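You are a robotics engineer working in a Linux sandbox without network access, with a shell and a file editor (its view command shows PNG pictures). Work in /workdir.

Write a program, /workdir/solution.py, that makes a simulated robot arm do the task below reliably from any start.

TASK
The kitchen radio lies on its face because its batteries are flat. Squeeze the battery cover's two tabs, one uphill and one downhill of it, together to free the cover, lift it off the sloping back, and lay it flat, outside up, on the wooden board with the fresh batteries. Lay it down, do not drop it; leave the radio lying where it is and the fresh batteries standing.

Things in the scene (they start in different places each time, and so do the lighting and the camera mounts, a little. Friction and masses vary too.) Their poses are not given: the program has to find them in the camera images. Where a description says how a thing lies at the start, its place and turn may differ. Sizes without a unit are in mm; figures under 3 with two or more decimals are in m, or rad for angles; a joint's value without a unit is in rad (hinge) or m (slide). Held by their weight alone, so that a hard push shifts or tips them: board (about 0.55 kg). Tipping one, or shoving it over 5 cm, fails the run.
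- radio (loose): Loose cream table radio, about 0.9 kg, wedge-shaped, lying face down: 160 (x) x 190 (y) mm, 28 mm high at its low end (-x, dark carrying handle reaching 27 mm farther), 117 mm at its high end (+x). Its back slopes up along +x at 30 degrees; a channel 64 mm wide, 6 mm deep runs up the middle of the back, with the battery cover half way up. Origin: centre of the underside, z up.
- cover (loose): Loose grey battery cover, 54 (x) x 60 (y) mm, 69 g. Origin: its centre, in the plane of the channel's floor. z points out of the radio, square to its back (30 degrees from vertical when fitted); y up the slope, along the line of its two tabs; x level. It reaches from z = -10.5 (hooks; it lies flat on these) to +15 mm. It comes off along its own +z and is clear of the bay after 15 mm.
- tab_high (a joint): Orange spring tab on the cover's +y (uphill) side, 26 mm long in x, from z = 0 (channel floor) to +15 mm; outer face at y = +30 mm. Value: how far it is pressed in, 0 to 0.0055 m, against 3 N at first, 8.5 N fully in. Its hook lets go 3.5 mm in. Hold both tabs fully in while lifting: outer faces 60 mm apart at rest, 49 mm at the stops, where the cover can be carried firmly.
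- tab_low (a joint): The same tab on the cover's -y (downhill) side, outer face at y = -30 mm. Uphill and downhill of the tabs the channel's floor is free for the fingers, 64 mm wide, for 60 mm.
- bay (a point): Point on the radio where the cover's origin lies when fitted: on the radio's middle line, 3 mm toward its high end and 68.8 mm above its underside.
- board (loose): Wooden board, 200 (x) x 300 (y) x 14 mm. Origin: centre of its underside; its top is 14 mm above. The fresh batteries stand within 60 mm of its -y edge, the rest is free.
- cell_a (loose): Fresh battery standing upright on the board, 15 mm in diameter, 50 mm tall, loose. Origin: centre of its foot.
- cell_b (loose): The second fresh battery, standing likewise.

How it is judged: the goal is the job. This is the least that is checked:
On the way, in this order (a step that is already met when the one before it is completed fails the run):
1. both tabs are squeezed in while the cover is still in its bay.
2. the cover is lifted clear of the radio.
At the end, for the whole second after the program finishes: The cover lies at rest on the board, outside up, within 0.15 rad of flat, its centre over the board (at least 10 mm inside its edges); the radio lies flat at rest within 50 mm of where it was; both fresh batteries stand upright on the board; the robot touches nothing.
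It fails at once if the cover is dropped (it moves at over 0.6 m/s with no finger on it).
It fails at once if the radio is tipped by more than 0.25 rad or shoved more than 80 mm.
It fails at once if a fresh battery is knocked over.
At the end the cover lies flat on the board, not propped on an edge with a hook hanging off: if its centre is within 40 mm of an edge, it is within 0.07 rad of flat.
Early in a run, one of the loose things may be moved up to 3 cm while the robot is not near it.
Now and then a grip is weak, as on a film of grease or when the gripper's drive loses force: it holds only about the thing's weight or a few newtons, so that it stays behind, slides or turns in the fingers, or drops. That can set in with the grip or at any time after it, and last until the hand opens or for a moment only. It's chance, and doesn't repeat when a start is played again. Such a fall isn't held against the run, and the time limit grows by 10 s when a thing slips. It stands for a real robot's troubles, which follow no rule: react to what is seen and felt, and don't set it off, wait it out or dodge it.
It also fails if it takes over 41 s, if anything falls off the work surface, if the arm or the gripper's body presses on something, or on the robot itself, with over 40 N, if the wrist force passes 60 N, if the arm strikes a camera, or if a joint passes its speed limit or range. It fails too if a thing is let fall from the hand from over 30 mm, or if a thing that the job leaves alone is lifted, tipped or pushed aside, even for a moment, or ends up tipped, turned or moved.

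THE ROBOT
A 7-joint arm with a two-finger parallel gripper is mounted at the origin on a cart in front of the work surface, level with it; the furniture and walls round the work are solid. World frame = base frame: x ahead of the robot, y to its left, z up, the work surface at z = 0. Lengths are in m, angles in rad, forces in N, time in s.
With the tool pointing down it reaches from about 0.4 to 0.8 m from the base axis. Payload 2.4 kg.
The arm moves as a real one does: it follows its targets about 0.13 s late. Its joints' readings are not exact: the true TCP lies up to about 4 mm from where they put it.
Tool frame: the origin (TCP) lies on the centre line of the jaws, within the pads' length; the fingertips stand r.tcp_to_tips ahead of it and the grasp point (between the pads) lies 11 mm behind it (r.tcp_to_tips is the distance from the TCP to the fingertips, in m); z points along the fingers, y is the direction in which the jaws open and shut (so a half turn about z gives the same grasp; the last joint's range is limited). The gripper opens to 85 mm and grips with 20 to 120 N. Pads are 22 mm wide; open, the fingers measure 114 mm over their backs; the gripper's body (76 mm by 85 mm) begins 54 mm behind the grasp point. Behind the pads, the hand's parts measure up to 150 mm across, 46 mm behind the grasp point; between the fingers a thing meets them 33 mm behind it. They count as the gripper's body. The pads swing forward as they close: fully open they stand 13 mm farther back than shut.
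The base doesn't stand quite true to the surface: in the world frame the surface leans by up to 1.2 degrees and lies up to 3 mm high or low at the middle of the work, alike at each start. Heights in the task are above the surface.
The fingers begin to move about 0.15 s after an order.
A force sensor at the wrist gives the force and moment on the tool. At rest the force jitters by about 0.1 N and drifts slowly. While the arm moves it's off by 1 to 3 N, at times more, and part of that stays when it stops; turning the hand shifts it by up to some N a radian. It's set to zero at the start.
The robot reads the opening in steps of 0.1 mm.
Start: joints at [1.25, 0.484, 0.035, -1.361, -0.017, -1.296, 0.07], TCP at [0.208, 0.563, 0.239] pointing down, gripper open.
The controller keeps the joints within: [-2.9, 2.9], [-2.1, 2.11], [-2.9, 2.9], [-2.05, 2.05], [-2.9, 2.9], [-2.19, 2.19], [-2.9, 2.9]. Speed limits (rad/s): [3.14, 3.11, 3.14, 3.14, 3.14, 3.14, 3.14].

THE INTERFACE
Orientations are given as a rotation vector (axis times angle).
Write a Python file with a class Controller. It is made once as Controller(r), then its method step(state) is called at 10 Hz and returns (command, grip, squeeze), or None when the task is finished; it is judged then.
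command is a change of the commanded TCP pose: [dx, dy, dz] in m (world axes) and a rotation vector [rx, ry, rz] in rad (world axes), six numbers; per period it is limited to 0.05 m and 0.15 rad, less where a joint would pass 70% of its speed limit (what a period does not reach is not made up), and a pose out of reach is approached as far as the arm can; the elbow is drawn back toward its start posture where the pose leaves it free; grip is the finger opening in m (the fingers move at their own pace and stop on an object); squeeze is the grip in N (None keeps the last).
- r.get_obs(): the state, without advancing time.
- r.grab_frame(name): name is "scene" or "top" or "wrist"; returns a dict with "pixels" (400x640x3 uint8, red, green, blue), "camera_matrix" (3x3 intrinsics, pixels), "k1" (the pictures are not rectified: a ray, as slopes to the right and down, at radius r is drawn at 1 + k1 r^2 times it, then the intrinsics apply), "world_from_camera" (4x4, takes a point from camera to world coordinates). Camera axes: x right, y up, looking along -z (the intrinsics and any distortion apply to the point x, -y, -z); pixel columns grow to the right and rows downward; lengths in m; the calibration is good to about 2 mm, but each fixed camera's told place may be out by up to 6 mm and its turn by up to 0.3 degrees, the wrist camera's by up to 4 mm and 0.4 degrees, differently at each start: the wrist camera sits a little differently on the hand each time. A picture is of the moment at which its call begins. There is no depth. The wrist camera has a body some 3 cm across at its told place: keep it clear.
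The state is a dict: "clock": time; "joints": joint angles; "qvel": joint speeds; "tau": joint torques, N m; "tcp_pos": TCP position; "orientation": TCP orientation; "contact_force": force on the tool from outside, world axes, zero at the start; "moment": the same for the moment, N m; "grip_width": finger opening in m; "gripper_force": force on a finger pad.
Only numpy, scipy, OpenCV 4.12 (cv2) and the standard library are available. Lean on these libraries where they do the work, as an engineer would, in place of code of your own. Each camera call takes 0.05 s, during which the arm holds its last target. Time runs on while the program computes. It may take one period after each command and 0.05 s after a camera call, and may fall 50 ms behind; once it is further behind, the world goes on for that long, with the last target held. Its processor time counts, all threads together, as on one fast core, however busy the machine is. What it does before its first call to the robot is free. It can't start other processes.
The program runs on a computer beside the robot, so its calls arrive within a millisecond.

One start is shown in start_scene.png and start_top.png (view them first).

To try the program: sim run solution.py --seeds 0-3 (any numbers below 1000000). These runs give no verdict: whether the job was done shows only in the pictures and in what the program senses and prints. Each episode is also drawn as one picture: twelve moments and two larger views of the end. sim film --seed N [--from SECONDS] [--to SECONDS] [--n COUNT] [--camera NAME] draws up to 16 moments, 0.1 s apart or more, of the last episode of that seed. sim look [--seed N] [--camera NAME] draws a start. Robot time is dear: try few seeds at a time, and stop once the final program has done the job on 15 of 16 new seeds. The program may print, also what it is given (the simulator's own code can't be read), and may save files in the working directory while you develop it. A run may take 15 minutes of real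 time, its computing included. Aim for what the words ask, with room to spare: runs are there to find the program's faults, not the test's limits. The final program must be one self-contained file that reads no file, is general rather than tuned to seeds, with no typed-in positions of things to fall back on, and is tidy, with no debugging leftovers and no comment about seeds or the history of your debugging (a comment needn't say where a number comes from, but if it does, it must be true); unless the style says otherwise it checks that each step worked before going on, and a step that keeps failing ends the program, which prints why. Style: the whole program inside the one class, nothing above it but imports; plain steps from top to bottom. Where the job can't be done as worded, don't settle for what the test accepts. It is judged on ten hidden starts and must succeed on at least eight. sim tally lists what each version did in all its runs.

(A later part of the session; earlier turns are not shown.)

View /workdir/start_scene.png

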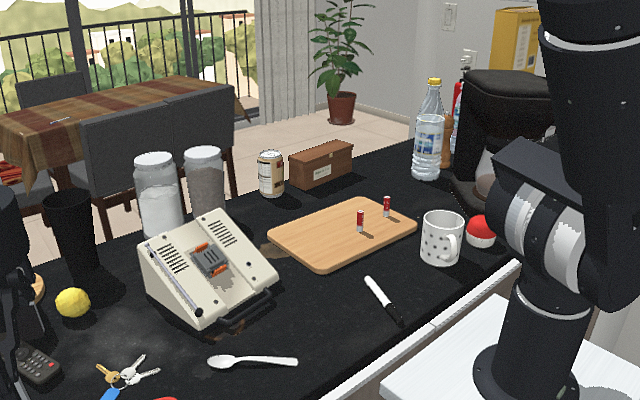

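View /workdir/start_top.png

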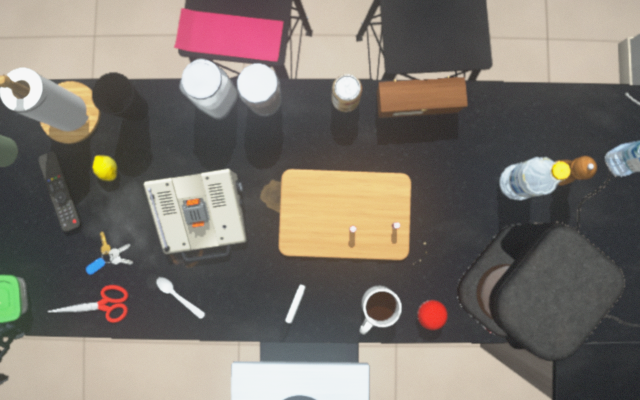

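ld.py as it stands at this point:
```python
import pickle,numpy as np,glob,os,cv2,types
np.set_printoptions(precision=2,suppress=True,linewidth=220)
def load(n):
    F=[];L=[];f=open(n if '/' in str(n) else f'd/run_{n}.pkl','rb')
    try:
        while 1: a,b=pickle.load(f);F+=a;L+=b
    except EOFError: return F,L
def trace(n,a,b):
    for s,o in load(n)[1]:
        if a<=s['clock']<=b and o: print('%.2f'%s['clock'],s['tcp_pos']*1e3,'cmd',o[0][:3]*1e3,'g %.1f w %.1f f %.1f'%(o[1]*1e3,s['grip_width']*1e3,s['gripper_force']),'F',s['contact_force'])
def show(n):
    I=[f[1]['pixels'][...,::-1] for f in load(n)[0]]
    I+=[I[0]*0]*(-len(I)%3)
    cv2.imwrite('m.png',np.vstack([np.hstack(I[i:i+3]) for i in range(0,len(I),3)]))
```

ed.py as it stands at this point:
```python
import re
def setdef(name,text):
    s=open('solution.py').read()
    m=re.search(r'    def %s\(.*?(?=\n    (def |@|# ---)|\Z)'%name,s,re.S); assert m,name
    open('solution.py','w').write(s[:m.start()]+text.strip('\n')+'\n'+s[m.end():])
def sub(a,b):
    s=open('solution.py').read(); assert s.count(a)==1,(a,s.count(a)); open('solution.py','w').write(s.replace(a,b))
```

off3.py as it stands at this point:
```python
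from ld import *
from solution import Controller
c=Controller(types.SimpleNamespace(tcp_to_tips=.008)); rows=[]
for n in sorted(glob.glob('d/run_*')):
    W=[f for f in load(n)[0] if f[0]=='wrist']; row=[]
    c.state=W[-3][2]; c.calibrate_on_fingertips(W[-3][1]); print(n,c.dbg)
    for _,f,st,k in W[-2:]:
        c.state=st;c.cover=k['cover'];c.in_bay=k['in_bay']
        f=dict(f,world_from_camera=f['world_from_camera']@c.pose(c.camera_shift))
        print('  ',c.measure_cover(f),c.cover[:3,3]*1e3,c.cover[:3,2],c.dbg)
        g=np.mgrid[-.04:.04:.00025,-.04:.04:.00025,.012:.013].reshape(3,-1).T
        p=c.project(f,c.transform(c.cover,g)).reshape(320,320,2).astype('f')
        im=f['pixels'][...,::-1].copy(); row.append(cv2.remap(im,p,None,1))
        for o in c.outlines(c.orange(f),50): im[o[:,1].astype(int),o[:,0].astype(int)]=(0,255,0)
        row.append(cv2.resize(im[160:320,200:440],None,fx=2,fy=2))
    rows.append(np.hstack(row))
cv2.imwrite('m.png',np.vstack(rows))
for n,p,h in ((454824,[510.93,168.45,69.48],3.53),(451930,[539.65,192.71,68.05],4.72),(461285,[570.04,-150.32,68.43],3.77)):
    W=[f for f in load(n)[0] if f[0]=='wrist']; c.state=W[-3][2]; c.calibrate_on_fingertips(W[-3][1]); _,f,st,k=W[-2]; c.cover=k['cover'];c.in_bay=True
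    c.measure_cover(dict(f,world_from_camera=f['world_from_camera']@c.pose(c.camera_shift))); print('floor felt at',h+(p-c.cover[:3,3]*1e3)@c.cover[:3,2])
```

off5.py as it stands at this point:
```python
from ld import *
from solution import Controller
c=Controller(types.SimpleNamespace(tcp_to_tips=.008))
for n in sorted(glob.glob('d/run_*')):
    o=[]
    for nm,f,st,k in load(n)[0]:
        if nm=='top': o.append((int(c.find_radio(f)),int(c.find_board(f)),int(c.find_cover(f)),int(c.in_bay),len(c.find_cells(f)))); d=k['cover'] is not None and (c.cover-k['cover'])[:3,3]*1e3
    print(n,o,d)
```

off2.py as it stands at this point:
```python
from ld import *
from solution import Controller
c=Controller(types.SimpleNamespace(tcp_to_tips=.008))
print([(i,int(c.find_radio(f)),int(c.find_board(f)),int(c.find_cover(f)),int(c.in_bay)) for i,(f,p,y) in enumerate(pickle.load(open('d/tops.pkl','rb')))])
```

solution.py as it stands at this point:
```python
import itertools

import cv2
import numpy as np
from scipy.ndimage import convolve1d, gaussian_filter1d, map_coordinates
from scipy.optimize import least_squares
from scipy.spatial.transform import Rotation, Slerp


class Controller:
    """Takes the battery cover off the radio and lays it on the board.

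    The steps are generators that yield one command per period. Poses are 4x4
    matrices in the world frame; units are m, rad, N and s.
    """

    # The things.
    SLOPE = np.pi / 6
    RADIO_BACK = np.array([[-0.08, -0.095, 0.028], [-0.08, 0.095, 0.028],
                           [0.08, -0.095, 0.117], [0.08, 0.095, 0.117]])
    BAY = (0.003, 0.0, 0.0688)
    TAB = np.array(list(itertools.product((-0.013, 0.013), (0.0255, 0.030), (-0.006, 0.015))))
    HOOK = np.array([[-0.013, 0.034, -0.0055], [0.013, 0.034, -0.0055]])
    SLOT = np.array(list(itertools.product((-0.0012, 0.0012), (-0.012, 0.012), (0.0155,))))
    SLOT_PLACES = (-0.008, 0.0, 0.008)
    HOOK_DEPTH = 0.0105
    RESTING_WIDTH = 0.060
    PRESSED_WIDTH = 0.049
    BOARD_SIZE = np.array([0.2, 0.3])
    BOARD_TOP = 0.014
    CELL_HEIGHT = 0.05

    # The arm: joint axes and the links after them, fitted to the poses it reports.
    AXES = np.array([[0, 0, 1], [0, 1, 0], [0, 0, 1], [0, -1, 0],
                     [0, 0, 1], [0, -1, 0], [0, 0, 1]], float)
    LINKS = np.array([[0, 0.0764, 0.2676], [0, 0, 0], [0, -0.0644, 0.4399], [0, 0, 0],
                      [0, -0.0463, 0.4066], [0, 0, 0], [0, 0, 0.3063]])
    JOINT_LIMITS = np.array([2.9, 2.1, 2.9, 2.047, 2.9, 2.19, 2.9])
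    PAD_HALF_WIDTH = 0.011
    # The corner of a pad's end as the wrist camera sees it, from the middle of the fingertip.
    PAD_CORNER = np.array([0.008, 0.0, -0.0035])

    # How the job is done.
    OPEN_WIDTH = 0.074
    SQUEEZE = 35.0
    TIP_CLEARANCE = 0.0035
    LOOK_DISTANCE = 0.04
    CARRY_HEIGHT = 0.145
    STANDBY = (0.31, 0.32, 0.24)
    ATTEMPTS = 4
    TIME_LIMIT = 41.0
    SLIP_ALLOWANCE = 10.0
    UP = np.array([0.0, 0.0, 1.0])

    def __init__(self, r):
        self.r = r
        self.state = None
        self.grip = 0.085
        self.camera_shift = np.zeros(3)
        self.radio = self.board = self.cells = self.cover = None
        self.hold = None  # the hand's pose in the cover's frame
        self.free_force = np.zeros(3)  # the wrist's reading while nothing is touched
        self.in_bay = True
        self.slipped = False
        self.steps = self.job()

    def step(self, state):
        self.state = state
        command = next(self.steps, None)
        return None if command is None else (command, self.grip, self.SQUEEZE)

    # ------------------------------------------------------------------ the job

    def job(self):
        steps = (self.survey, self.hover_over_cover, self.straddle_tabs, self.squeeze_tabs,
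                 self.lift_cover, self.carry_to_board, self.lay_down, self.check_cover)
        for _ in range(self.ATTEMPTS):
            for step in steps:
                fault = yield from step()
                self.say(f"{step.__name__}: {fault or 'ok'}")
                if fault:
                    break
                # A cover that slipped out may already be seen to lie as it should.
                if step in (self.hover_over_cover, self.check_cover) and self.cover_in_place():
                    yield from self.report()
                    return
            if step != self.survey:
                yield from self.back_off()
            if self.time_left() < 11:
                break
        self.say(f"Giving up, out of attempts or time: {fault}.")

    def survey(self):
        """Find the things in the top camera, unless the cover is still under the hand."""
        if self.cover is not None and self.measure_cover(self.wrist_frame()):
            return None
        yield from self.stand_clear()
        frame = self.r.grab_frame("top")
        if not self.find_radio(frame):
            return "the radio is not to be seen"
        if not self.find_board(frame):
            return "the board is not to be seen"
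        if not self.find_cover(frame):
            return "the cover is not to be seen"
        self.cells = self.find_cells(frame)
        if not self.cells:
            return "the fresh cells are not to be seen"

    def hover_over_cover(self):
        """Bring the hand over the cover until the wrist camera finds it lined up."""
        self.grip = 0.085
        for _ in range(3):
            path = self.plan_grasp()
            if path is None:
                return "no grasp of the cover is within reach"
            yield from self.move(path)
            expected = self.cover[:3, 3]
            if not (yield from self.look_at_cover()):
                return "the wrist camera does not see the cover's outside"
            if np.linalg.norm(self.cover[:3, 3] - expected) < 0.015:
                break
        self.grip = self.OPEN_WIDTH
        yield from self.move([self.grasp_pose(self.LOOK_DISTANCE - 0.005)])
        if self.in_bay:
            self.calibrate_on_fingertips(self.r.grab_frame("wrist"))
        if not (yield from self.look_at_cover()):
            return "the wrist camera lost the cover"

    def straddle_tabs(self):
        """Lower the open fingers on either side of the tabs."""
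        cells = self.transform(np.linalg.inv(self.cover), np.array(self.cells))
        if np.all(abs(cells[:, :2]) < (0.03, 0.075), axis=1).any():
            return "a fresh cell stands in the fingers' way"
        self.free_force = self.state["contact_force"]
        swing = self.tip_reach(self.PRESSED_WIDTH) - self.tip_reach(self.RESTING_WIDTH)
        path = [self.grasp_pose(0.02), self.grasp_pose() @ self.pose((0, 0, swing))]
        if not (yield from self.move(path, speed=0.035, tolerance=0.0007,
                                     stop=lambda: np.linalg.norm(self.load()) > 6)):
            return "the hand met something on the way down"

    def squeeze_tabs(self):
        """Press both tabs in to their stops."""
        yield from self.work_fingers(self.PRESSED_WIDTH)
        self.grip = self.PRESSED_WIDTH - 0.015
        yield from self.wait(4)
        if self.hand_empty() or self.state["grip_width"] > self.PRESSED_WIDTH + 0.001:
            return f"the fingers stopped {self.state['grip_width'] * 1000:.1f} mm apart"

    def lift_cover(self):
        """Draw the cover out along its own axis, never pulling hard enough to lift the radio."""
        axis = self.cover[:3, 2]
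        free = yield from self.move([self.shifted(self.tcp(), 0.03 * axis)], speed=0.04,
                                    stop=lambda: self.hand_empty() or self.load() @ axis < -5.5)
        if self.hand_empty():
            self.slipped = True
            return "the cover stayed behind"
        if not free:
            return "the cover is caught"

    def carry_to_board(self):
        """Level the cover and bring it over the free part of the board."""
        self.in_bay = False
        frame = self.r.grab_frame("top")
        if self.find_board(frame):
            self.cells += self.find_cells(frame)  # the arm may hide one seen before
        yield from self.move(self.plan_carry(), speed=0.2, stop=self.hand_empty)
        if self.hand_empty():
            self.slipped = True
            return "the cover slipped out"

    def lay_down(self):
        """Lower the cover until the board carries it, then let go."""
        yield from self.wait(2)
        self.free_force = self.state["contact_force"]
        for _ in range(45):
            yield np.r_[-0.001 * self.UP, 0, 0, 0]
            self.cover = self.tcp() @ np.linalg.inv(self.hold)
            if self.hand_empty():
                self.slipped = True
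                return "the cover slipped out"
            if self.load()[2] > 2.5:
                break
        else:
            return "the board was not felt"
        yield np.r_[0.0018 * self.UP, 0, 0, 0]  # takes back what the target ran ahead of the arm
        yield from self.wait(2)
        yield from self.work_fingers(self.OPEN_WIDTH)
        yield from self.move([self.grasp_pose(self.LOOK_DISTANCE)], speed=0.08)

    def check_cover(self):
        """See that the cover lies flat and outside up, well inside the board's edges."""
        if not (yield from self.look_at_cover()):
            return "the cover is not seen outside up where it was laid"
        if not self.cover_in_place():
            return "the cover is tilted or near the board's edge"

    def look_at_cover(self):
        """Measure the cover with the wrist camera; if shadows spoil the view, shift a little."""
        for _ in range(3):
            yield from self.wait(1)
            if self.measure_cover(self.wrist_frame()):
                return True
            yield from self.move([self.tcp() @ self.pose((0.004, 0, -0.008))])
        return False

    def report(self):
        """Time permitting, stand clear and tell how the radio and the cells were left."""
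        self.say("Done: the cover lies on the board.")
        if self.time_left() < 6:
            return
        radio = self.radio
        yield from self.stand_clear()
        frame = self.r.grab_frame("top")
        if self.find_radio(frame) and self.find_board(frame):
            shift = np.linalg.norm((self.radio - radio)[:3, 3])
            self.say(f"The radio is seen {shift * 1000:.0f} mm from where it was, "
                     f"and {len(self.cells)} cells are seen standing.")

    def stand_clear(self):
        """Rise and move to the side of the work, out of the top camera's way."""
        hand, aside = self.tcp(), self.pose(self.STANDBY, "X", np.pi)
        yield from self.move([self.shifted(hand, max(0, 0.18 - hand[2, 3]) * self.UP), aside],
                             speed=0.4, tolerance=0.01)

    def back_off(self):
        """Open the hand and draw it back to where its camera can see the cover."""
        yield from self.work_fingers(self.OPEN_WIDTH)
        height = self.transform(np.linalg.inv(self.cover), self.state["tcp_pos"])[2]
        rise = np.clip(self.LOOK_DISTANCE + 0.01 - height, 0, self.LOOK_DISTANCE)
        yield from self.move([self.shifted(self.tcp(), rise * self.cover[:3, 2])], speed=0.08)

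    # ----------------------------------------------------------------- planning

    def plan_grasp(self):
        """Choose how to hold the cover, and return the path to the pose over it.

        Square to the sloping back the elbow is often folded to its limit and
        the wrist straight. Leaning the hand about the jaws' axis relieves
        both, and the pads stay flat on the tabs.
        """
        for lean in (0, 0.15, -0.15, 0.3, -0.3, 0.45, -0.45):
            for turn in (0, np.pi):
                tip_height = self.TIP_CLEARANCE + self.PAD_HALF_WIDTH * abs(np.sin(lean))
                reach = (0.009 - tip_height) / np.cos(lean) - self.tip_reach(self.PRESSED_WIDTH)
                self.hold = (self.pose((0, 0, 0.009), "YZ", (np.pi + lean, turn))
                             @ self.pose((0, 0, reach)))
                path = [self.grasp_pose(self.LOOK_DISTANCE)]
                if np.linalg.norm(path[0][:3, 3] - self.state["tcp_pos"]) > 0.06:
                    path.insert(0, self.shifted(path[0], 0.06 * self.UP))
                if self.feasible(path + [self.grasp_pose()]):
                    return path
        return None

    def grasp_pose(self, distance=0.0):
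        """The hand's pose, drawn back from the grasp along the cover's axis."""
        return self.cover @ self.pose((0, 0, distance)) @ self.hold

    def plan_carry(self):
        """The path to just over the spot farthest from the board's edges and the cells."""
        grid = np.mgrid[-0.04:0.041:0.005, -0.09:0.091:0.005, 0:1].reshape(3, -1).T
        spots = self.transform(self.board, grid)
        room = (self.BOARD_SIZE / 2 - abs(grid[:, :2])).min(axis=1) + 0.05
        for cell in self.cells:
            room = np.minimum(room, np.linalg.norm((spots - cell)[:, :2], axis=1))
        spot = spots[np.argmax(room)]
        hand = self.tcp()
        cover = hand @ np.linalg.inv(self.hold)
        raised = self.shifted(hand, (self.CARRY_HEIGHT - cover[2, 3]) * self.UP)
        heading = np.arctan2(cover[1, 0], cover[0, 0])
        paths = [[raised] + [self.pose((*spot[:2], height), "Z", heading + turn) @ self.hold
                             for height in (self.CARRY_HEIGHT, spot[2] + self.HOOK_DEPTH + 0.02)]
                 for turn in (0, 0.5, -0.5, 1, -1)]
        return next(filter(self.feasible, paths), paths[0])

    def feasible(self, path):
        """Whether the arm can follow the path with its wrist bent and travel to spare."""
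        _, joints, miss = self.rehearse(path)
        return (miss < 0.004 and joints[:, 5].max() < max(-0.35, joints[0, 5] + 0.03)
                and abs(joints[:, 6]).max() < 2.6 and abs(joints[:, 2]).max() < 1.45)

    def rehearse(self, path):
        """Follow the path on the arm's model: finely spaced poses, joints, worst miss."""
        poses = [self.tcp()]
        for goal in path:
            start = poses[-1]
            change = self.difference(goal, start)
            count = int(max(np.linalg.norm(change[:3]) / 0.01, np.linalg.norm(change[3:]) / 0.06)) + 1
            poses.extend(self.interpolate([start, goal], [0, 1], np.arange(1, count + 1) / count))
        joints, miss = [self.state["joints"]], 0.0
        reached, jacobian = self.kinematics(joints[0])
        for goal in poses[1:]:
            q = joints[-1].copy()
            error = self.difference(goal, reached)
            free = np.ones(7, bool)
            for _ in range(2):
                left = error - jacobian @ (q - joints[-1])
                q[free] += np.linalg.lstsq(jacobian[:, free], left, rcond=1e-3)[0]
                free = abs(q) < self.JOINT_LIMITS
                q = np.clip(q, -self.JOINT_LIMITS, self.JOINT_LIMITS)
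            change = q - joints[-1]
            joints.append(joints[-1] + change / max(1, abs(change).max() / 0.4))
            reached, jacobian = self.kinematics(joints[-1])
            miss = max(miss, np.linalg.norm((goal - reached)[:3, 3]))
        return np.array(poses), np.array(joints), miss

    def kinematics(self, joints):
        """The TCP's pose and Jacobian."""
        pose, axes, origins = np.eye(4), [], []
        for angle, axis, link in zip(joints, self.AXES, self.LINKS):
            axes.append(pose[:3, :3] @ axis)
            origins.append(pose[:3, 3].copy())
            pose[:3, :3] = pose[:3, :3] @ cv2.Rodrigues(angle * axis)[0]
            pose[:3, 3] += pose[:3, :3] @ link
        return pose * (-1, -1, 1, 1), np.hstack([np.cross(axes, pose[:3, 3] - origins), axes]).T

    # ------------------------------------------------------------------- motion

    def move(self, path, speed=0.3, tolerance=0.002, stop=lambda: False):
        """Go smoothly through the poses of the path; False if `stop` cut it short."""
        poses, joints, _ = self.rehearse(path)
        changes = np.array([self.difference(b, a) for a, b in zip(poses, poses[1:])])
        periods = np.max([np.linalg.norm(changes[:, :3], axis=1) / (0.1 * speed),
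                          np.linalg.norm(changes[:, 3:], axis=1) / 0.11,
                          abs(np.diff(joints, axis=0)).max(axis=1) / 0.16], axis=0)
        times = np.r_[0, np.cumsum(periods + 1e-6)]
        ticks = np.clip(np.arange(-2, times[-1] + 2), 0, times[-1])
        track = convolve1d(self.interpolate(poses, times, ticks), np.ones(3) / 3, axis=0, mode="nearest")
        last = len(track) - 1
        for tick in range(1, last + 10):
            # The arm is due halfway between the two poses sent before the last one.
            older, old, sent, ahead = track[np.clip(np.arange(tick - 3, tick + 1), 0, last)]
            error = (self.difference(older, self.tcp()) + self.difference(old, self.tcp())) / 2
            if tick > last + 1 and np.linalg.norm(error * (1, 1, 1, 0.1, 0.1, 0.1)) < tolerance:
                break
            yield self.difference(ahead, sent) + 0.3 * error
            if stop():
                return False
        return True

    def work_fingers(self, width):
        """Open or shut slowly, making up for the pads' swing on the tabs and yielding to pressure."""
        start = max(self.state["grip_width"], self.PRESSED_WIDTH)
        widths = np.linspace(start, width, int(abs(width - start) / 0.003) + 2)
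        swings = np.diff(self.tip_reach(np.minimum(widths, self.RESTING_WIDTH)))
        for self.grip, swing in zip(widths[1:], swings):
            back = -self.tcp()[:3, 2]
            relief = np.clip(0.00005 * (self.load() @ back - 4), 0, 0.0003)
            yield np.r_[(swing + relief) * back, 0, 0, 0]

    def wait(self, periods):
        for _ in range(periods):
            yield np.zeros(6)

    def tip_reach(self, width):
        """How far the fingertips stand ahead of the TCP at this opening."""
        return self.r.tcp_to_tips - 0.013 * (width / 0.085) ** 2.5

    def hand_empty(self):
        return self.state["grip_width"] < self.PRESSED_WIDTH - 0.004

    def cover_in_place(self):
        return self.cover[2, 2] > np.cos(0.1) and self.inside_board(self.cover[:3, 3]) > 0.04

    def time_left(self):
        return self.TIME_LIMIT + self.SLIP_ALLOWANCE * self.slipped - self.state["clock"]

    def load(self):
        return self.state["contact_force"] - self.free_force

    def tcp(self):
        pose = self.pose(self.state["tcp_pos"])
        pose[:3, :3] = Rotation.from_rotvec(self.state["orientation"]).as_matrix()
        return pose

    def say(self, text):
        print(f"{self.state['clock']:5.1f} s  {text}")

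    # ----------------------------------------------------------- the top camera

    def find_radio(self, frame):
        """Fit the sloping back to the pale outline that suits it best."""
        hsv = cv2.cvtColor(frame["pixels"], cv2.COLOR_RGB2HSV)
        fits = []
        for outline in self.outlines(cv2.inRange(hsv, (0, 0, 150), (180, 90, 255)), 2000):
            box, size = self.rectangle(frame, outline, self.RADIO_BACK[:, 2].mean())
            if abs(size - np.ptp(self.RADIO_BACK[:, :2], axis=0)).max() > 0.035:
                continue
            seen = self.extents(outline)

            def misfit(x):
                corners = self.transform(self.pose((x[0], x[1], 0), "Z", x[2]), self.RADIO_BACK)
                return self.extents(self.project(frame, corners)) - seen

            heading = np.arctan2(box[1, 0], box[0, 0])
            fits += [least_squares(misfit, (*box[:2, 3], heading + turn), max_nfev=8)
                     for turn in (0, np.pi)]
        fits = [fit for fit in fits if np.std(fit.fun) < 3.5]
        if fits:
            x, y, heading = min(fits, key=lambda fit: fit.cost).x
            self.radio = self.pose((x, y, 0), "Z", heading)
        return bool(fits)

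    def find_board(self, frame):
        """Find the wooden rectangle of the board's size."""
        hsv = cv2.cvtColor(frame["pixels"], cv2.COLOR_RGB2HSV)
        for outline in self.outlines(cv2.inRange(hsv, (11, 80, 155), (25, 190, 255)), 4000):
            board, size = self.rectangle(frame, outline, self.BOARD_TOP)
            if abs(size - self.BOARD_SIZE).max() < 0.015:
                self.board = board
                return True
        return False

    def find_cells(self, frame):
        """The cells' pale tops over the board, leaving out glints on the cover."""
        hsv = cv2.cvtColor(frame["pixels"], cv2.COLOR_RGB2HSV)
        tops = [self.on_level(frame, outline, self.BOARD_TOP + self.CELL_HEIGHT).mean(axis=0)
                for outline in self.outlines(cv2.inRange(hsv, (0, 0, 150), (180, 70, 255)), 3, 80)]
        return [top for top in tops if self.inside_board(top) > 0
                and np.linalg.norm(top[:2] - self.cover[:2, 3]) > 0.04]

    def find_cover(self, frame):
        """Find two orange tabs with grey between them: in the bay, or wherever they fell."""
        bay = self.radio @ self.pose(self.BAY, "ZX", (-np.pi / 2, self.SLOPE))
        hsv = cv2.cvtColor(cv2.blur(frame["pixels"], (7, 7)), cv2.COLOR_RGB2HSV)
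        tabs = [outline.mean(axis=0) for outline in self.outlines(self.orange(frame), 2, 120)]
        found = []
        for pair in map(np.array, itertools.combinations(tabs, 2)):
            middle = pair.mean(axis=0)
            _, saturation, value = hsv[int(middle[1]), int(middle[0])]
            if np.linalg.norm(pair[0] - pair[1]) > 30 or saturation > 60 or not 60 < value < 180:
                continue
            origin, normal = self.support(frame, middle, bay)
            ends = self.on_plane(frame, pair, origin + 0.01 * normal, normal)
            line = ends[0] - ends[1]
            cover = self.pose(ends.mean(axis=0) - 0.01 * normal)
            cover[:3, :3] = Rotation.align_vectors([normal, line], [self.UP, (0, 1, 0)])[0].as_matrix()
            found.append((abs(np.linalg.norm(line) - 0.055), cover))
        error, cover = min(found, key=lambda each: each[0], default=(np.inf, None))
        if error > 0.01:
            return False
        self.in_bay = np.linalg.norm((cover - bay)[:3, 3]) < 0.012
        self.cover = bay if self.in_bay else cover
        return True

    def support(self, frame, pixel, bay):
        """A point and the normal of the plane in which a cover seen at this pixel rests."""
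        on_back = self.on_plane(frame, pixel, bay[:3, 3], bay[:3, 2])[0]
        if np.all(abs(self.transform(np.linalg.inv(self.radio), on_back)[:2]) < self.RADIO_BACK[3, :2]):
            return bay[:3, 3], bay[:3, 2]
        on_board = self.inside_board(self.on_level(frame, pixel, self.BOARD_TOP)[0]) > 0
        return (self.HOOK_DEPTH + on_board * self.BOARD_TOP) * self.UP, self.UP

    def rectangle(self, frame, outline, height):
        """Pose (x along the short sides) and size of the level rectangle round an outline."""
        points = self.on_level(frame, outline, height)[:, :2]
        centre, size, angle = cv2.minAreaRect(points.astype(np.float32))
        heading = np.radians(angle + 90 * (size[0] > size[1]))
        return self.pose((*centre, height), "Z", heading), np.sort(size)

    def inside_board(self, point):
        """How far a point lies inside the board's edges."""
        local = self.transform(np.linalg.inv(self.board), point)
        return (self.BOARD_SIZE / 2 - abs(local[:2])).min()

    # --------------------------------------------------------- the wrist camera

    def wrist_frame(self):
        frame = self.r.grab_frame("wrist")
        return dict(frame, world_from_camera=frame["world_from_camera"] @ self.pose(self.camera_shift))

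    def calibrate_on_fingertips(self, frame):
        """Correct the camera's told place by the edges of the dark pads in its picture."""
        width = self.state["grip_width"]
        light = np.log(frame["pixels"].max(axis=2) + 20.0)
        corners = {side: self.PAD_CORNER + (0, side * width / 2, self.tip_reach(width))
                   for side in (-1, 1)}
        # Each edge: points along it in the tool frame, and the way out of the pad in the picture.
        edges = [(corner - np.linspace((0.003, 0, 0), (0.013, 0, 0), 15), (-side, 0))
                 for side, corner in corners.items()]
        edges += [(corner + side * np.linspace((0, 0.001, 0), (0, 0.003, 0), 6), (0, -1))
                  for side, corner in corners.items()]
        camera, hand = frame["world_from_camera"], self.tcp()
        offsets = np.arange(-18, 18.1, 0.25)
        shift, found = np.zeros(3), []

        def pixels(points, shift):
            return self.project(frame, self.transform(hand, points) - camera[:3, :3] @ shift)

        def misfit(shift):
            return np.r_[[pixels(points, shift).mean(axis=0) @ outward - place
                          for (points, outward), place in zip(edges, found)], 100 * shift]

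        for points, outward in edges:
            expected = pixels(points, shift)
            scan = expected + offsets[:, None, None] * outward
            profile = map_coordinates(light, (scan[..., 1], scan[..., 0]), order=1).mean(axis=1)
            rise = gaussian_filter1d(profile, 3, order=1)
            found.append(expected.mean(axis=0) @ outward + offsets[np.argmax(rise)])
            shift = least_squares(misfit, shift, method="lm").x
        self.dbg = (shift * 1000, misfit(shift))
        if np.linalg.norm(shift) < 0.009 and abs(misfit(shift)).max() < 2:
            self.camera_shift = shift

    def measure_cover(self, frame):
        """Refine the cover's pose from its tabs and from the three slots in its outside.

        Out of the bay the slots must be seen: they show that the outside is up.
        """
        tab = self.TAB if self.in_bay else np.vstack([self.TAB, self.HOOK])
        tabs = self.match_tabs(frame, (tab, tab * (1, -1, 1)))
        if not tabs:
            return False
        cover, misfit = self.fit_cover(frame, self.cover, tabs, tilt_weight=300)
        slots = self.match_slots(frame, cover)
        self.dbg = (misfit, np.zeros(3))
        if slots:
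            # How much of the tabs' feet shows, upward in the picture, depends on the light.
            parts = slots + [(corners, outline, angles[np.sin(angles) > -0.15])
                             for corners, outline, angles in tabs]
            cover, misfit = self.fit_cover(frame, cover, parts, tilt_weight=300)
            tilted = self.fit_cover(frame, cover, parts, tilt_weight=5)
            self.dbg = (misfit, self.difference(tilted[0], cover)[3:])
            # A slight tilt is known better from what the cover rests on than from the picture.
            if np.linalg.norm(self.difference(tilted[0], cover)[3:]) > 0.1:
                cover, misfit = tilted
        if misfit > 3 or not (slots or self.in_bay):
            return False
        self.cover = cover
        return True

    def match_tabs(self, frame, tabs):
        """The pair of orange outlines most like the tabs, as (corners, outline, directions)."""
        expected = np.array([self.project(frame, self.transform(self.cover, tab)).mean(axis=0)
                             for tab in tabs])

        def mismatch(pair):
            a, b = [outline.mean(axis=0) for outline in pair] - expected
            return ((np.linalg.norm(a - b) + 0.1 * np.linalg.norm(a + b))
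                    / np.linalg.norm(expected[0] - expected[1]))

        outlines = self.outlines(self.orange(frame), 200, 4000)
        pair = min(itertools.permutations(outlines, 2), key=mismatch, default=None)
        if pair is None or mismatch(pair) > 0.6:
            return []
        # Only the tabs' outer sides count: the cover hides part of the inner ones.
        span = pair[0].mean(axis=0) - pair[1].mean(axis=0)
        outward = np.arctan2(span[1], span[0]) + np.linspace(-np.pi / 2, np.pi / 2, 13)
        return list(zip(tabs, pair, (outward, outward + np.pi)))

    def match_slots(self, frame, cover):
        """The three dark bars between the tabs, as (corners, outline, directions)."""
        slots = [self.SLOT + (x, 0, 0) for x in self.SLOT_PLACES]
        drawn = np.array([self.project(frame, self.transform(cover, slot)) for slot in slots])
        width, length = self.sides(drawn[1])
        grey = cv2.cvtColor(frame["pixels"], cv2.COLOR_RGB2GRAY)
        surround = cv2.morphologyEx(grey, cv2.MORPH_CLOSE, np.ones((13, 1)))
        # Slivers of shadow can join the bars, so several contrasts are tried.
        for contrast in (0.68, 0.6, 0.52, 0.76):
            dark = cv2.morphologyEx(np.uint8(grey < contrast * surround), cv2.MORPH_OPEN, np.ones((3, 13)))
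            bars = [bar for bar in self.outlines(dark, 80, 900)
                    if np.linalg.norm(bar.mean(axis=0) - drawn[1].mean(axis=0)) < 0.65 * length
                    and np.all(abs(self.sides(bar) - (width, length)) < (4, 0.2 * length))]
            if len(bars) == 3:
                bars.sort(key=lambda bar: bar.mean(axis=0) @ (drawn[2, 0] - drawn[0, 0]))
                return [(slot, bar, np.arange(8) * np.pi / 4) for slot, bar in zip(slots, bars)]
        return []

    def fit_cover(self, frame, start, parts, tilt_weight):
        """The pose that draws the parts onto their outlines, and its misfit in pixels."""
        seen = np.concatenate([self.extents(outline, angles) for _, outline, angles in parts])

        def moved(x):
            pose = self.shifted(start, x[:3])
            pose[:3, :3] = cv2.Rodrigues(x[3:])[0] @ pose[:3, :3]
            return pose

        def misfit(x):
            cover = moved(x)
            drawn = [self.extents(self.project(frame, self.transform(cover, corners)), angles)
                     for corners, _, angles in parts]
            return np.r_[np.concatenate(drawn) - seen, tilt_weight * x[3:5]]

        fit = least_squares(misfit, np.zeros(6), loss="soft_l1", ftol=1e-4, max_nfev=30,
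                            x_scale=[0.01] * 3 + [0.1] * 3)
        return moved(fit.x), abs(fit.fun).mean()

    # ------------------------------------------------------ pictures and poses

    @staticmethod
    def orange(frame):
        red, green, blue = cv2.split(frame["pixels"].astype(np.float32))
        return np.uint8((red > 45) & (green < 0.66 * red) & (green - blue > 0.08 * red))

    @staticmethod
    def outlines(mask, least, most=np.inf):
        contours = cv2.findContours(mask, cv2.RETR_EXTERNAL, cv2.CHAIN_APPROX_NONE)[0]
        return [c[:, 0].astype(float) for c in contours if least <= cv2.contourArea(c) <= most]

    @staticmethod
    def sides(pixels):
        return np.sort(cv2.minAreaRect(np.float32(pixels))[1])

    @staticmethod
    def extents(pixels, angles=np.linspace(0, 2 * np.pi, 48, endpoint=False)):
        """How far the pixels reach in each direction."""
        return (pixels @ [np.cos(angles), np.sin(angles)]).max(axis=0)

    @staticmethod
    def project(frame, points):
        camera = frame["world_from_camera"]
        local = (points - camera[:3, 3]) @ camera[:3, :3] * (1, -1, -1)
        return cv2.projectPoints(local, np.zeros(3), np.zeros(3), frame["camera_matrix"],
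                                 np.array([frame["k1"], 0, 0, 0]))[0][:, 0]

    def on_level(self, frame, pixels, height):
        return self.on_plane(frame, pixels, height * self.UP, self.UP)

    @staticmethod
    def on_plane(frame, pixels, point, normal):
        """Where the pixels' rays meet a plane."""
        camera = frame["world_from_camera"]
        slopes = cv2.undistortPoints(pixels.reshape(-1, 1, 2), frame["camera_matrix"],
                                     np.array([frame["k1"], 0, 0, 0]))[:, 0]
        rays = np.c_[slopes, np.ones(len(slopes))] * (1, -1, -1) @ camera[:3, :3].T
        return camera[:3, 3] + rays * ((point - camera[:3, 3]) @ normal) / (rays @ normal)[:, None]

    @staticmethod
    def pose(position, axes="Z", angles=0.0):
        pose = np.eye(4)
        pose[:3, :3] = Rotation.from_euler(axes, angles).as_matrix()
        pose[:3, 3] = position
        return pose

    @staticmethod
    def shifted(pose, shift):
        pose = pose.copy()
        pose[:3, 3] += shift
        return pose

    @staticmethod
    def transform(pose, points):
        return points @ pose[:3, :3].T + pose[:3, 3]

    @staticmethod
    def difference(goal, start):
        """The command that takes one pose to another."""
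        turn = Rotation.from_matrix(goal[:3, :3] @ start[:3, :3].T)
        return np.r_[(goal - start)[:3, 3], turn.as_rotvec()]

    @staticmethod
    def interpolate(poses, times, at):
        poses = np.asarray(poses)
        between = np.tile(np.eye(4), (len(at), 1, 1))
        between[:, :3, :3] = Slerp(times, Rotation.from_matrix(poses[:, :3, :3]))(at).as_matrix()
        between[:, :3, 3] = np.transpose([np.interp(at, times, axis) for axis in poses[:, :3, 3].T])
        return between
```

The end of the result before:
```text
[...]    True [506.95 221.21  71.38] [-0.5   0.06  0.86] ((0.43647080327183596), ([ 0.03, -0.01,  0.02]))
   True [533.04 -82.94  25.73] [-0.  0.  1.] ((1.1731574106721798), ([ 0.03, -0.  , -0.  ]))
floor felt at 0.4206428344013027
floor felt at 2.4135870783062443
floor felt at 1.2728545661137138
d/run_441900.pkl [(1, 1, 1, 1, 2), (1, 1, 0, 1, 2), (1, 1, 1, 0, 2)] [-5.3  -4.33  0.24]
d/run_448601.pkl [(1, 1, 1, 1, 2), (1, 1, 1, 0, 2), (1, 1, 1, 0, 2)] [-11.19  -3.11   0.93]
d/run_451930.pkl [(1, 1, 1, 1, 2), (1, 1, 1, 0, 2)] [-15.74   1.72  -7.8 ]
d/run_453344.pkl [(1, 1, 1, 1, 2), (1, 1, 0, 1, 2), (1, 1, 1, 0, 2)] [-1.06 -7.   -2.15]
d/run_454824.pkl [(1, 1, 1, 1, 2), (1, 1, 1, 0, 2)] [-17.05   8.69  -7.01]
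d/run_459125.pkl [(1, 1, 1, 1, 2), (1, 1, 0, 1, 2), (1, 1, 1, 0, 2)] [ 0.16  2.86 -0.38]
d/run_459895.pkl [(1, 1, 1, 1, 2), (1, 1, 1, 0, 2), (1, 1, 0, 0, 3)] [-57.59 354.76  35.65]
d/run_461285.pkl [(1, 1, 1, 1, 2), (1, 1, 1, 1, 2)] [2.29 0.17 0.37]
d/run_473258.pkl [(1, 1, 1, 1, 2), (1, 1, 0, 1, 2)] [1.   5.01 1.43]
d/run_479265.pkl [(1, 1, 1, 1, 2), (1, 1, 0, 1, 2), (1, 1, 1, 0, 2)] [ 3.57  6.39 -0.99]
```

```bash
cd /workdir; cat > off6.py <<'E'
from ld import *
from solution import Controller
c=Controller(types.SimpleNamespace(tcp_to_tips=.008)); rows=[]
for n,i in ((441900,5),(473258,3)):
    f=load(n)[0][i][1]; g=cv2.cvtColor(f['pixels'],cv2.COLOR_RGB2GRAY); s=cv2.morphologyEx(g,cv2.MORPH_CLOSE,np.ones((13,1)))
    rows.append(np.hstack([cv2.resize(x[210:300,275:375],None,fx=3,fy=3,interpolation=0) for x in [g*2]+[255*np.uint8(g<k*s) for k in (.76,.68,.6,.52)]]))
f=load(459895)[0][-1][1]; k=load(459895)[0][-1][3]; u,v=c.project(f,k['cover'][None,:3,3])[0].astype(int)
im=f['pixels'][v-25:v+25,u-25:u+25]; m=c.orange(f)[v-25:v+25,u-25:u+25]
print(cv2.cvtColor(cv2.blur(f['pixels'],(7,7)),cv2.COLOR_RGB2HSV)[v,u])
r=cv2.resize(np.hstack([im[...,::-1],np.dstack([m*255]*3),im*0,im*0,im*0]),None,fx=6,fy=6,interpolation=0)
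cv2.imwrite('m.png',np.vstack([cv2.cvtColor(np.vstack(rows),cv2.COLOR_GRAY2BGR),r]))
F,L=load(459125); cov=F[4][3]['cover']
for s,o in L:
    if 6.9<s['clock']<8.1:
        c.state=s; T=np.linalg.inv(cov)@c.tcp(); print(round(s['clock'],1),c.transform(T,np.array([0,0,c.tip_reach(s['grip_width'])]))*1e3,s['grip_width'],s['contact_force']@cov[:3,:3],s['gripper_force'])
for n in (441900,453344,479265,448601,459895):
  F,L=load(n); cov=F[4][3]['cover']; print(n,[(round(s['grip_width']*1e3),(s['contact_force']@cov[:3,1:3]).round().tolist()) for s,o in L if s['clock']<9 and .048<s['grip_width']<.064])
E
python3 off6.py
```

View /workdir/m.png

```text
[ 96  13 194]
7.0 [0.74 0.8  7.9 ] 0.074022 [ 0.34 -0.06 -0.34] 0.0
7.1 [ 0.34 -0.08  7.24] 0.074022 [-0.26 -0.27 -0.16] 0.0
7.2 [-0.11 -0.55  7.11] 0.074022 [-0.01 -0.27 -0.04] 0.0
7.3 [-0.21 -0.48  6.5 ] 0.071394 [-0.07 -0.05 -0.13] 0.0
7.4 [-0.21 -0.37  5.88] 0.06862 [-0.11 -0.02 -0.3 ] 0.0
7.5 [-0.23 -0.34  5.21] 0.065846 [-0.01  0.01 -0.01] 0.0
7.6 [-0.23 -0.01  4.61] 0.063072 [-0.32  2.24  4.08] 1.888085212558508
7.7 [-0.21  1.17  4.4 ] 0.060298 [-0.72  5.4  11.06] 6.144013591110706
7.8 [-0.09  1.72  4.44] 0.05767 [-1.53  6.63 10.31] 8.707710234448314
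7.9 [0.09 1.7  4.46] 0.054896 [-1.9   4.53  9.4 ] 9.15086021181196
8.0 [0.19 1.25 4.44] 0.052122 [-0.96  3.62  9.45] 9.674802892841399
441900 [(63, [0.0, 0.0]), (60, [3.0, 2.0]), (58, [0.0, 8.0]), (55, [1.0, 6.0]), (52, [0.0, 8.0]), (49, [0.0, 9.0])]
453344 [(63, [0.0, 0.0]), (60, [-1.0, 0.0]), (58, [-0.0, 8.0]), (55, [1.0, 4.0]), (52, [0.0, 2.0]), (49, [-0.0, -0.0])]
479265 [(63, [-0.0, -0.0]), (60, [3.0, 3.0]), (58, [-0.0, 6.0]), (55, [0.0, 7.0]), (52, [0.0, 8.0]), (49, [-0.0, 7.0])]
448601 [(63, [-0.0, -0.0]), (60, [2.0, 1.0]), (58, [-1.0, 7.0]), (55, [-0.0, 5.0]), (52, [-1.0, 6.0]), (49, [-1.0, 7.0])]
459895 [(63, [0.0, -0.0]), (60, [2.0, 0.0]), (58, [-0.0, 6.0]), (55, [-0.0, 7.0]), (52, [-0.0, 7.0]), (49, [-0.0, 7.0])]
```

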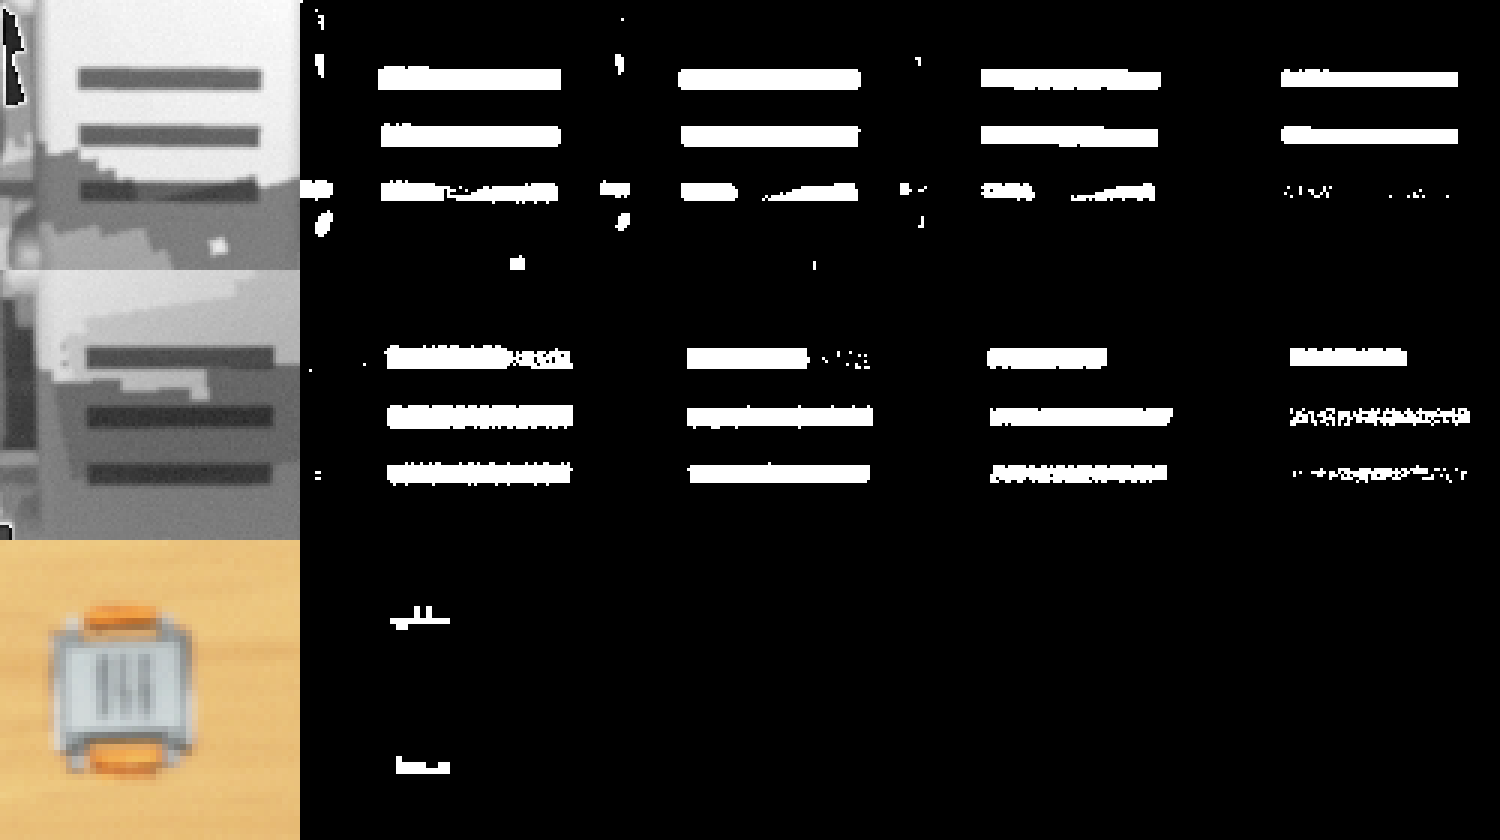

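```bash
cd /workdir; cat > e7.py <<'E'
from ed import *
setdef('match_slots','''
    def match_slots(self, frame, cover):
        """At least two of the dark bars between the tabs, as (corners, outline, directions)."""
        slots = [self.SLOT + (x, 0, 0) for x in self.SLOT_PLACES]
        drawn = np.array([self.project(frame, self.transform(cover, slot)) for slot in slots])
        centres = drawn.mean(axis=1)
        width, length = self.sides(drawn[1])
        grey = cv2.cvtColor(frame["pixels"], cv2.COLOR_RGB2GRAY)
        surround = cv2.morphologyEx(grey, cv2.MORPH_CLOSE, np.ones((13, 1)))

        def bars_at(contrast):
            dark = np.uint8(grey < contrast * surround)
            dark = cv2.morphologyEx(dark, cv2.MORPH_OPEN, np.ones((3, 9)))
            return [bar for bar in self.outlines(dark, 80, 900)
                    if np.linalg.norm(bar.mean(axis=0) - centres[1]) < 0.65 * length
                    and np.all(abs(self.sides(bar) - (width, length)) < (4, 0.12 * length))]

        # A shadow's edge can join or break a bar, so several contrasts are tried.
        bars = max(map(bars_at, (0.7, 0.78, 0.6)), key=len)
        if len(bars) < 2:
            return []
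        distances = cdist(centres, [bar.mean(axis=0) for bar in bars], "sqeuclidean")
        return [(slots[i], bars[j], np.arange(8) * np.pi / 4)
                for i, j in zip(*linear_sum_assignment(distances))]
''')
sub("import least_squares\n","import least_squares, linear_sum_assignment\nfrom scipy.spatial.distance import cdist\n")
sub("        seen = np.concatenate([self.extents(outline, angles) for _, outline, angles in parts])\n",
"        # An outline runs through the middles of its pixels, half a pixel inside the true edge.\n        seen = np.concatenate([self.extents(outline, angles) for _, outline, angles in parts]) + 0.5\n")
sub("        tabs = [outline.mean(axis=0) for outline in self.outlines(self.orange(frame), 2, 120)]\n",
"        orange = cv2.dilate(self.orange(frame, 0.7), np.ones((3, 3)))\n        tabs = [outline.mean(axis=0) for outline in self.outlines(orange, 10, 200)]\n")
sub("60 < value < 180","60 < value < 225")
sub("def orange(frame):","def orange(frame, most_green=0.66):")
sub("green < 0.66 * red","green < most_green * red")
sub("TIP_CLEARANCE = 0.0035","TIP_CLEARANCE = 0.004")
sub("        for self.grip, swing in zip(widths[1:], swings):\n","        # The arm answers later than the fingers, so it is ordered one period ahead.\n        for self.grip, swing in zip(widths[1:], np.r_[swings[1:], 0]):\n")
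E
python3 e7.py; python3 off3.py | sed 's/np.float64//g;s/array//g' | grep -v run_; python3 off5.py; python3 off2.py | grep -o "1, 1, 1, 1)" | wc -l
mk(){ cat solution.py wrap.txt > dev.py; cat >> dev.py <<E
    dropped=False
    def $1(s):
        g=super().$1(); i=0
        try:
            while 1:
                c=next(g); i+=1
                if not s.dropped and i>=$2:
                    s.grip=0.068
                    if i>=$2+3: s.grip=0.034; s.dropped=True
                yield c
        except StopIteration as e: return e.value
E
}
declare -f mk > mk.sh
mk lift_cover 1; sim run dev.py --seeds 106; mk lift_cover 5; sim run dev.py --seeds 107; mk carry_to_board 14; sim run dev.py --seeds 108
```

```text
   True [502.94 -84.07  26.62] [-0.  0.  1.] ((0.45983334277403265), ([ 0.05, -0.03,  0.  ]))
   True [503.02 -84.15  26.5 ] [-0.  0.  1.] ((0.5566077041947521), ([ 0.04, -0.02,  0.  ]))
   True [569.17 235.9   73.3 ] [-0.49  0.11  0.86] ((0.5027432441418062), ([-0.04,  0.  , -0.02]))
   True [ 556.15 -120.6    26.48] [-0.  0.  1.] ((0.39403997600827806), ([-0.04, -0.  , -0.01]))
   True [537.86 189.43  71.07] [-0.5  -0.06  0.86] ((0.47593438094262686), ([ 0.04, -0.  ,  0.03]))
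   True [ 479.71 -102.18   25.48] [-0. -0.  1.] ((0.5064427666152245), ([ 0.03, -0.01,  0.01]))
   True [ 516.86 -135.62   71.12] [-0.5  -0.03  0.86] ((0.3710968614009767), ([-0.03, -0.01, -0.02]))
   True [607.08 244.94  29.55] [-0. -0.  1.] ((0.43973140013237677), ([-0.04, -0.02, -0.01]))
   True [508.42 170.9   73.24] [-0.5   0.04  0.86] ((0.5176483664984237), ([-0.03, -0.01, -0.02]))
   True [ 526.11 -101.5    27.41] [-0. -0.  1.] ((0.39793528378673976), ([-0.03, -0.01, -0.01]))
   True [ 561.61 -200.56   70.69] [-0.49 -0.11  0.87] ((0.5657241638984496), ([-0.03, -0.04, -0.04]))
   True [490.03 185.15  28.08] [-0. -0.  1.] ((0.4409628998815337), ([-0.01, -0.03, -0.01]))
   True [549.95 258.76  72.9 ] [-0.5  -0.01  0.86] ((0.4707433311143843), ([ 0.04, -0.01,  0.03]))
   True [606.85 -83.28  28.23] [-0.  0.  1.] ((0.42229581405630806), ([ 0.05, -0.  ,  0.  ]))
   True [ 568.1  -146.89   71.71] [-0.5   0.06  0.87] ((0.43629747606370717), ([-0.03, -0.01, -0.02]))
   True [496.25 294.94  29.99] [-0. -0.  1.] ((0.3556285155655494), ([-0.03, -0.  , -0.  ]))
   True [ 500.35 -134.09   70.43] [-0.49  0.07  0.87] ((0.5522760729296481), ([-0.05,  0.01, -0.02]))
   True [502.02 243.43  28.44] [-0. -0.  1.] ((0.3376354922532621), ([-0.03,  0.  , -0.  ]))
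   True [506.21 222.2   72.73] [-0.5   0.06  0.86] ((0.4976820150096045), ([ 0.03, -0.02,  0.03]))
   True [533.11 -81.51  28.33] [-0.  0.  1.] ((0.5338126820692765), ([ 0.05, -0.01,  0.01]))
floor felt at -1.0799828217577487
floor felt at 1.0161495397004479
floor felt at -0.2238587214282366
d/run_441900.pkl [(1, 1, 1, 1, 2), (1, 1, 0, 1, 2), (1, 1, 1, 0, 2)] [-4.62 -5.57  0.24]
d/run_448601.pkl [(1, 1, 1, 1, 2), (1, 1, 1, 0, 2), (1, 1, 1, 0, 2)] [-10.56  -2.74   0.93]
d/run_451930.pkl [(1, 1, 1, 1, 2), (1, 1, 1, 0, 2)] [-15.92   2.46  -7.88]
d/run_453344.pkl [(1, 1, 1, 1, 2), (1, 1, 0, 1, 2), (1, 1, 1, 0, 2)] [-1.04 -7.31 -2.15]
d/run_454824.pkl [(1, 1, 1, 1, 2), (1, 1, 1, 0, 2)] [-16.94   8.32  -6.93]
d/run_459125.pkl [(1, 1, 1, 1, 2), (1, 1, 0, 1, 2), (1, 1, 1, 0, 2)] [ 0.05  5.18 -0.38]
d/run_459895.pkl [(1, 1, 1, 1, 2), (1, 1, 1, 0, 2), (1, 1, 1, 0, 2)] [ 1.98 11.79 -1.16]
d/run_461285.pkl [(1, 1, 1, 1, 2), (1, 1, 1, 1, 2)] [2.29 0.17 0.37]
d/run_473258.pkl [(1, 1, 1, 1, 2), (1, 1, 0, 1, 2)] [1.   5.01 1.43]
d/run_479265.pkl [(1, 1, 1, 1, 2), (1, 1, 0, 1, 2), (1, 1, 1, 0, 2)] [ 3.69  6.15 -0.99]
40
seed 106: ran (19.85 s)
  peaks (forces smoothed over 0.04 s; joint_speed as a share of its limit): {'wrist_N': 9.12, 'joint_speed': 0.33}
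  printed:
      1.6 s  survey: ok                       w 85.0 F [-0.02 -0.99  0.04] q [ 1.14  0.22 -0.29 -1.75  0.07 -1.18  0.81]
    d/run_439587.pkl
      5.5 s  hover_over_cover: ok             w 74.0 F [-0.15 -0.39 -0.  ] q [-0.21  0.45 -0.3  -1.93  1.09 -0.41  0.25]
      7.4 s  straddle_tabs: ok                w 74.0 F [-0.08 -0.22  0.44] q [-0.3   0.53 -0.21 -1.89  1.17 -0.41  0.09]
      8.7 s  squeeze_tabs: ok                 w 47.9 F [0.53 0.47 4.92] q [-0.3   0.52 -0.21 -1.9   1.16 -0.42  0.09]
      9.9 s  lift_cover: ok                   w 46.6 F [-0.02 -0.57 -0.39] q [-0.27  0.46 -0.25 -1.92  1.1  -0.45  0.15]
     13.1 s  carry_to_board: ok               w 46.6 F [ 0.5  -0.49 -0.29] q [ 0.66  0.59 -0.51 -1.88  0.4  -0.77  1.49]
     16.2 s  lay_down: ok                     w 74.0 F [ 0.13 -0.37  0.34] q [ 0.66  0.52 -0.5  -1.87  0.33 -0.83  1.55]
     16.4 s  check_cover: ok                  w 74.0 F [-0.02 -0.83  0.07] q [ 0.66  0.52 -0.5  -1.87  0.33 -0.83  1.55]
     16.4 s  Done: the cover lies on the board. w 74.0 F [-0.02 -0.83  0.07] q [ 0.66  0.52 -0.5  -1.87  0.33 -0.83  1.55]
     18.5 s  The radio is seen 3 mm from where it was, and 4 cells are seen standing. w 74.0 F [0.43 0.12 0.14] q [ 0.98  0.18 -0.13 -1.79  0.02 -1.17  0.88]
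    shift [-0.27 -1.08  0.89] hold z [ 0.  0. -1.] [1. 0. 0.]
seed 106 drawn, picture: /workdir/pics/film_13_106.png
1 run
seed 107: ran (15.07 s, 0.07 s of it while the program computed)
  peaks (forces smoothed over 0.04 s; joint_speed as a share of its limit): {'wrist_N': 6.78, 'joint_speed': 0.29}
  printed:
      1.6 s  survey: ok                       w 85.0 F [ 1.18  0.46 -0.53] q [ 1.14  0.22 -0.29 -1.75  0.07 -1.18  0.81]
    d/run_449705.pkl
      4.9 s  hover_over_cover: ok             w 74.0 F [-0.08  0.39  0.07] q [ 0.48  0.41 -0.23 -1.97  1.01 -0.38  0.75]
      6.7 s  straddle_tabs: ok                w 74.0 F [ 0.12  0.56 -0.25] q [ 0.4   0.47 -0.16 -1.95  1.1  -0.33  0.64]
      8.0 s  squeeze_tabs: ok                 w 47.4 F [-0.17  0.2   1.73] q [ 0.41  0.47 -0.17 -1.95  1.1  -0.34  0.65]
      9.1 s  lift_cover: the cover stayed behind w 34.3 F [0.13 0.8  0.03] q [ 0.48  0.41 -0.23 -1.97  1.02 -0.36  0.74]
     12.5 s  survey: the cover is not to be seen w 74.0 F [ 0.37 -0.1   0.06] q [ 1.07  0.2  -0.24 -1.77  0.06 -1.16  0.85]
     13.1 s  survey: the cover is not to be seen w 74.0 F [0.33 0.35 0.12] q [ 1.06  0.2  -0.21 -1.77  0.04 -1.18  0.84]
     13.7 s  survey: the cover is not to be seen w 74.0 F [0.17 0.19 0.03] q [ 1.05  0.2  -0.19 -1.77  0.04 -1.18  0.84]
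     13.7 s  Giving up, out of attempts or time: the cover is not to be seen. w 74.0 F [0.17 0.19 0.03] q [ 1.05  0.2  -0.19 -1.77  0.04 -1.18  0.84]
    shift [-0.69 -1.39  3.33] hold z [-0.3   0.   -0.96] [ 0.96  0.   -0.3 ]
seed 107 drawn, picture: /workdir/pics/film_14_107.png
1 run
seed 108: ran (22.3 s)
  peaks (forces smoothed over 0.04 s; joint_speed as a share of its limit): {'wrist_N': 9.79, 'joint_speed': 0.5}
  printed:
      1.6 s  survey: ok                       w 85.0 F [ 0.73 -0.72 -0.45] q [ 1.14  0.22 -0.29 -1.75  0.07 -1.18  0.81]
    d/run_451879.pkl
      4.8 s  hover_over_cover: ok             w 74.0 F [ 0.2  -0.28 -0.2 ] q [ 0.93  0.58 -0.34 -1.88 -0.61 -0.51 -0.26]
      6.6 s  straddle_tabs: ok                w 74.0 F [ 0.39  0.01 -0.25] q [ 0.94  0.67 -0.39 -1.84 -0.55 -0.44 -0.3 ]
      7.9 s  squeeze_tabs: ok                 w 47.6 F [-2.26  0.48  5.99] q [ 0.97  0.68 -0.43 -1.84 -0.5  -0.44 -0.34]
      9.1 s  lift_cover: ok                   w 47.4 F [ 0.1   0.01 -0.98] q [ 1.02  0.62 -0.45 -1.85 -0.47 -0.48 -0.37]
     11.2 s  carry_to_board: the cover slipped out w 34.3 F [ 1.04 -0.68  1.78] q [ 0.2   0.54 -0.15 -1.63 -0.09 -0.99 -1.35]
     14.9 s  survey: ok                       w 74.0 F [ 0.39  0.56 -0.46] q [ 0.96  0.18 -0.11 -1.79  0.03 -1.18  0.81]
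     18.5 s  hover_over_cover: ok             w 74.0 F [-0.25 -0.66 -0.49] q [ 0.21  0.67 -0.21 -1.57  0.16 -0.92  1.74]
     18.5 s  Done: the cover lies on the board. w 74.0 F [-0.25 -0.66 -0.49] q [ 0.21  0.67 -0.21 -1.57  0.16 -0.92  1.74]
     20.9 s  The radio is seen 0 mm from where it was, and 2 cells are seen standing. w 74.0 F [ 0.36 -0.21  0.18] q [ 0.72  0.13  0.17 -1.84 -0.02 -1.17  0.92]
    shift [0.6  0.94 4.58] hold z [ 0.  0. -1.] [-1.  0. -0.]
seed 108 drawn, picture: /workdir/pics/film_15_108.png
1 run
```

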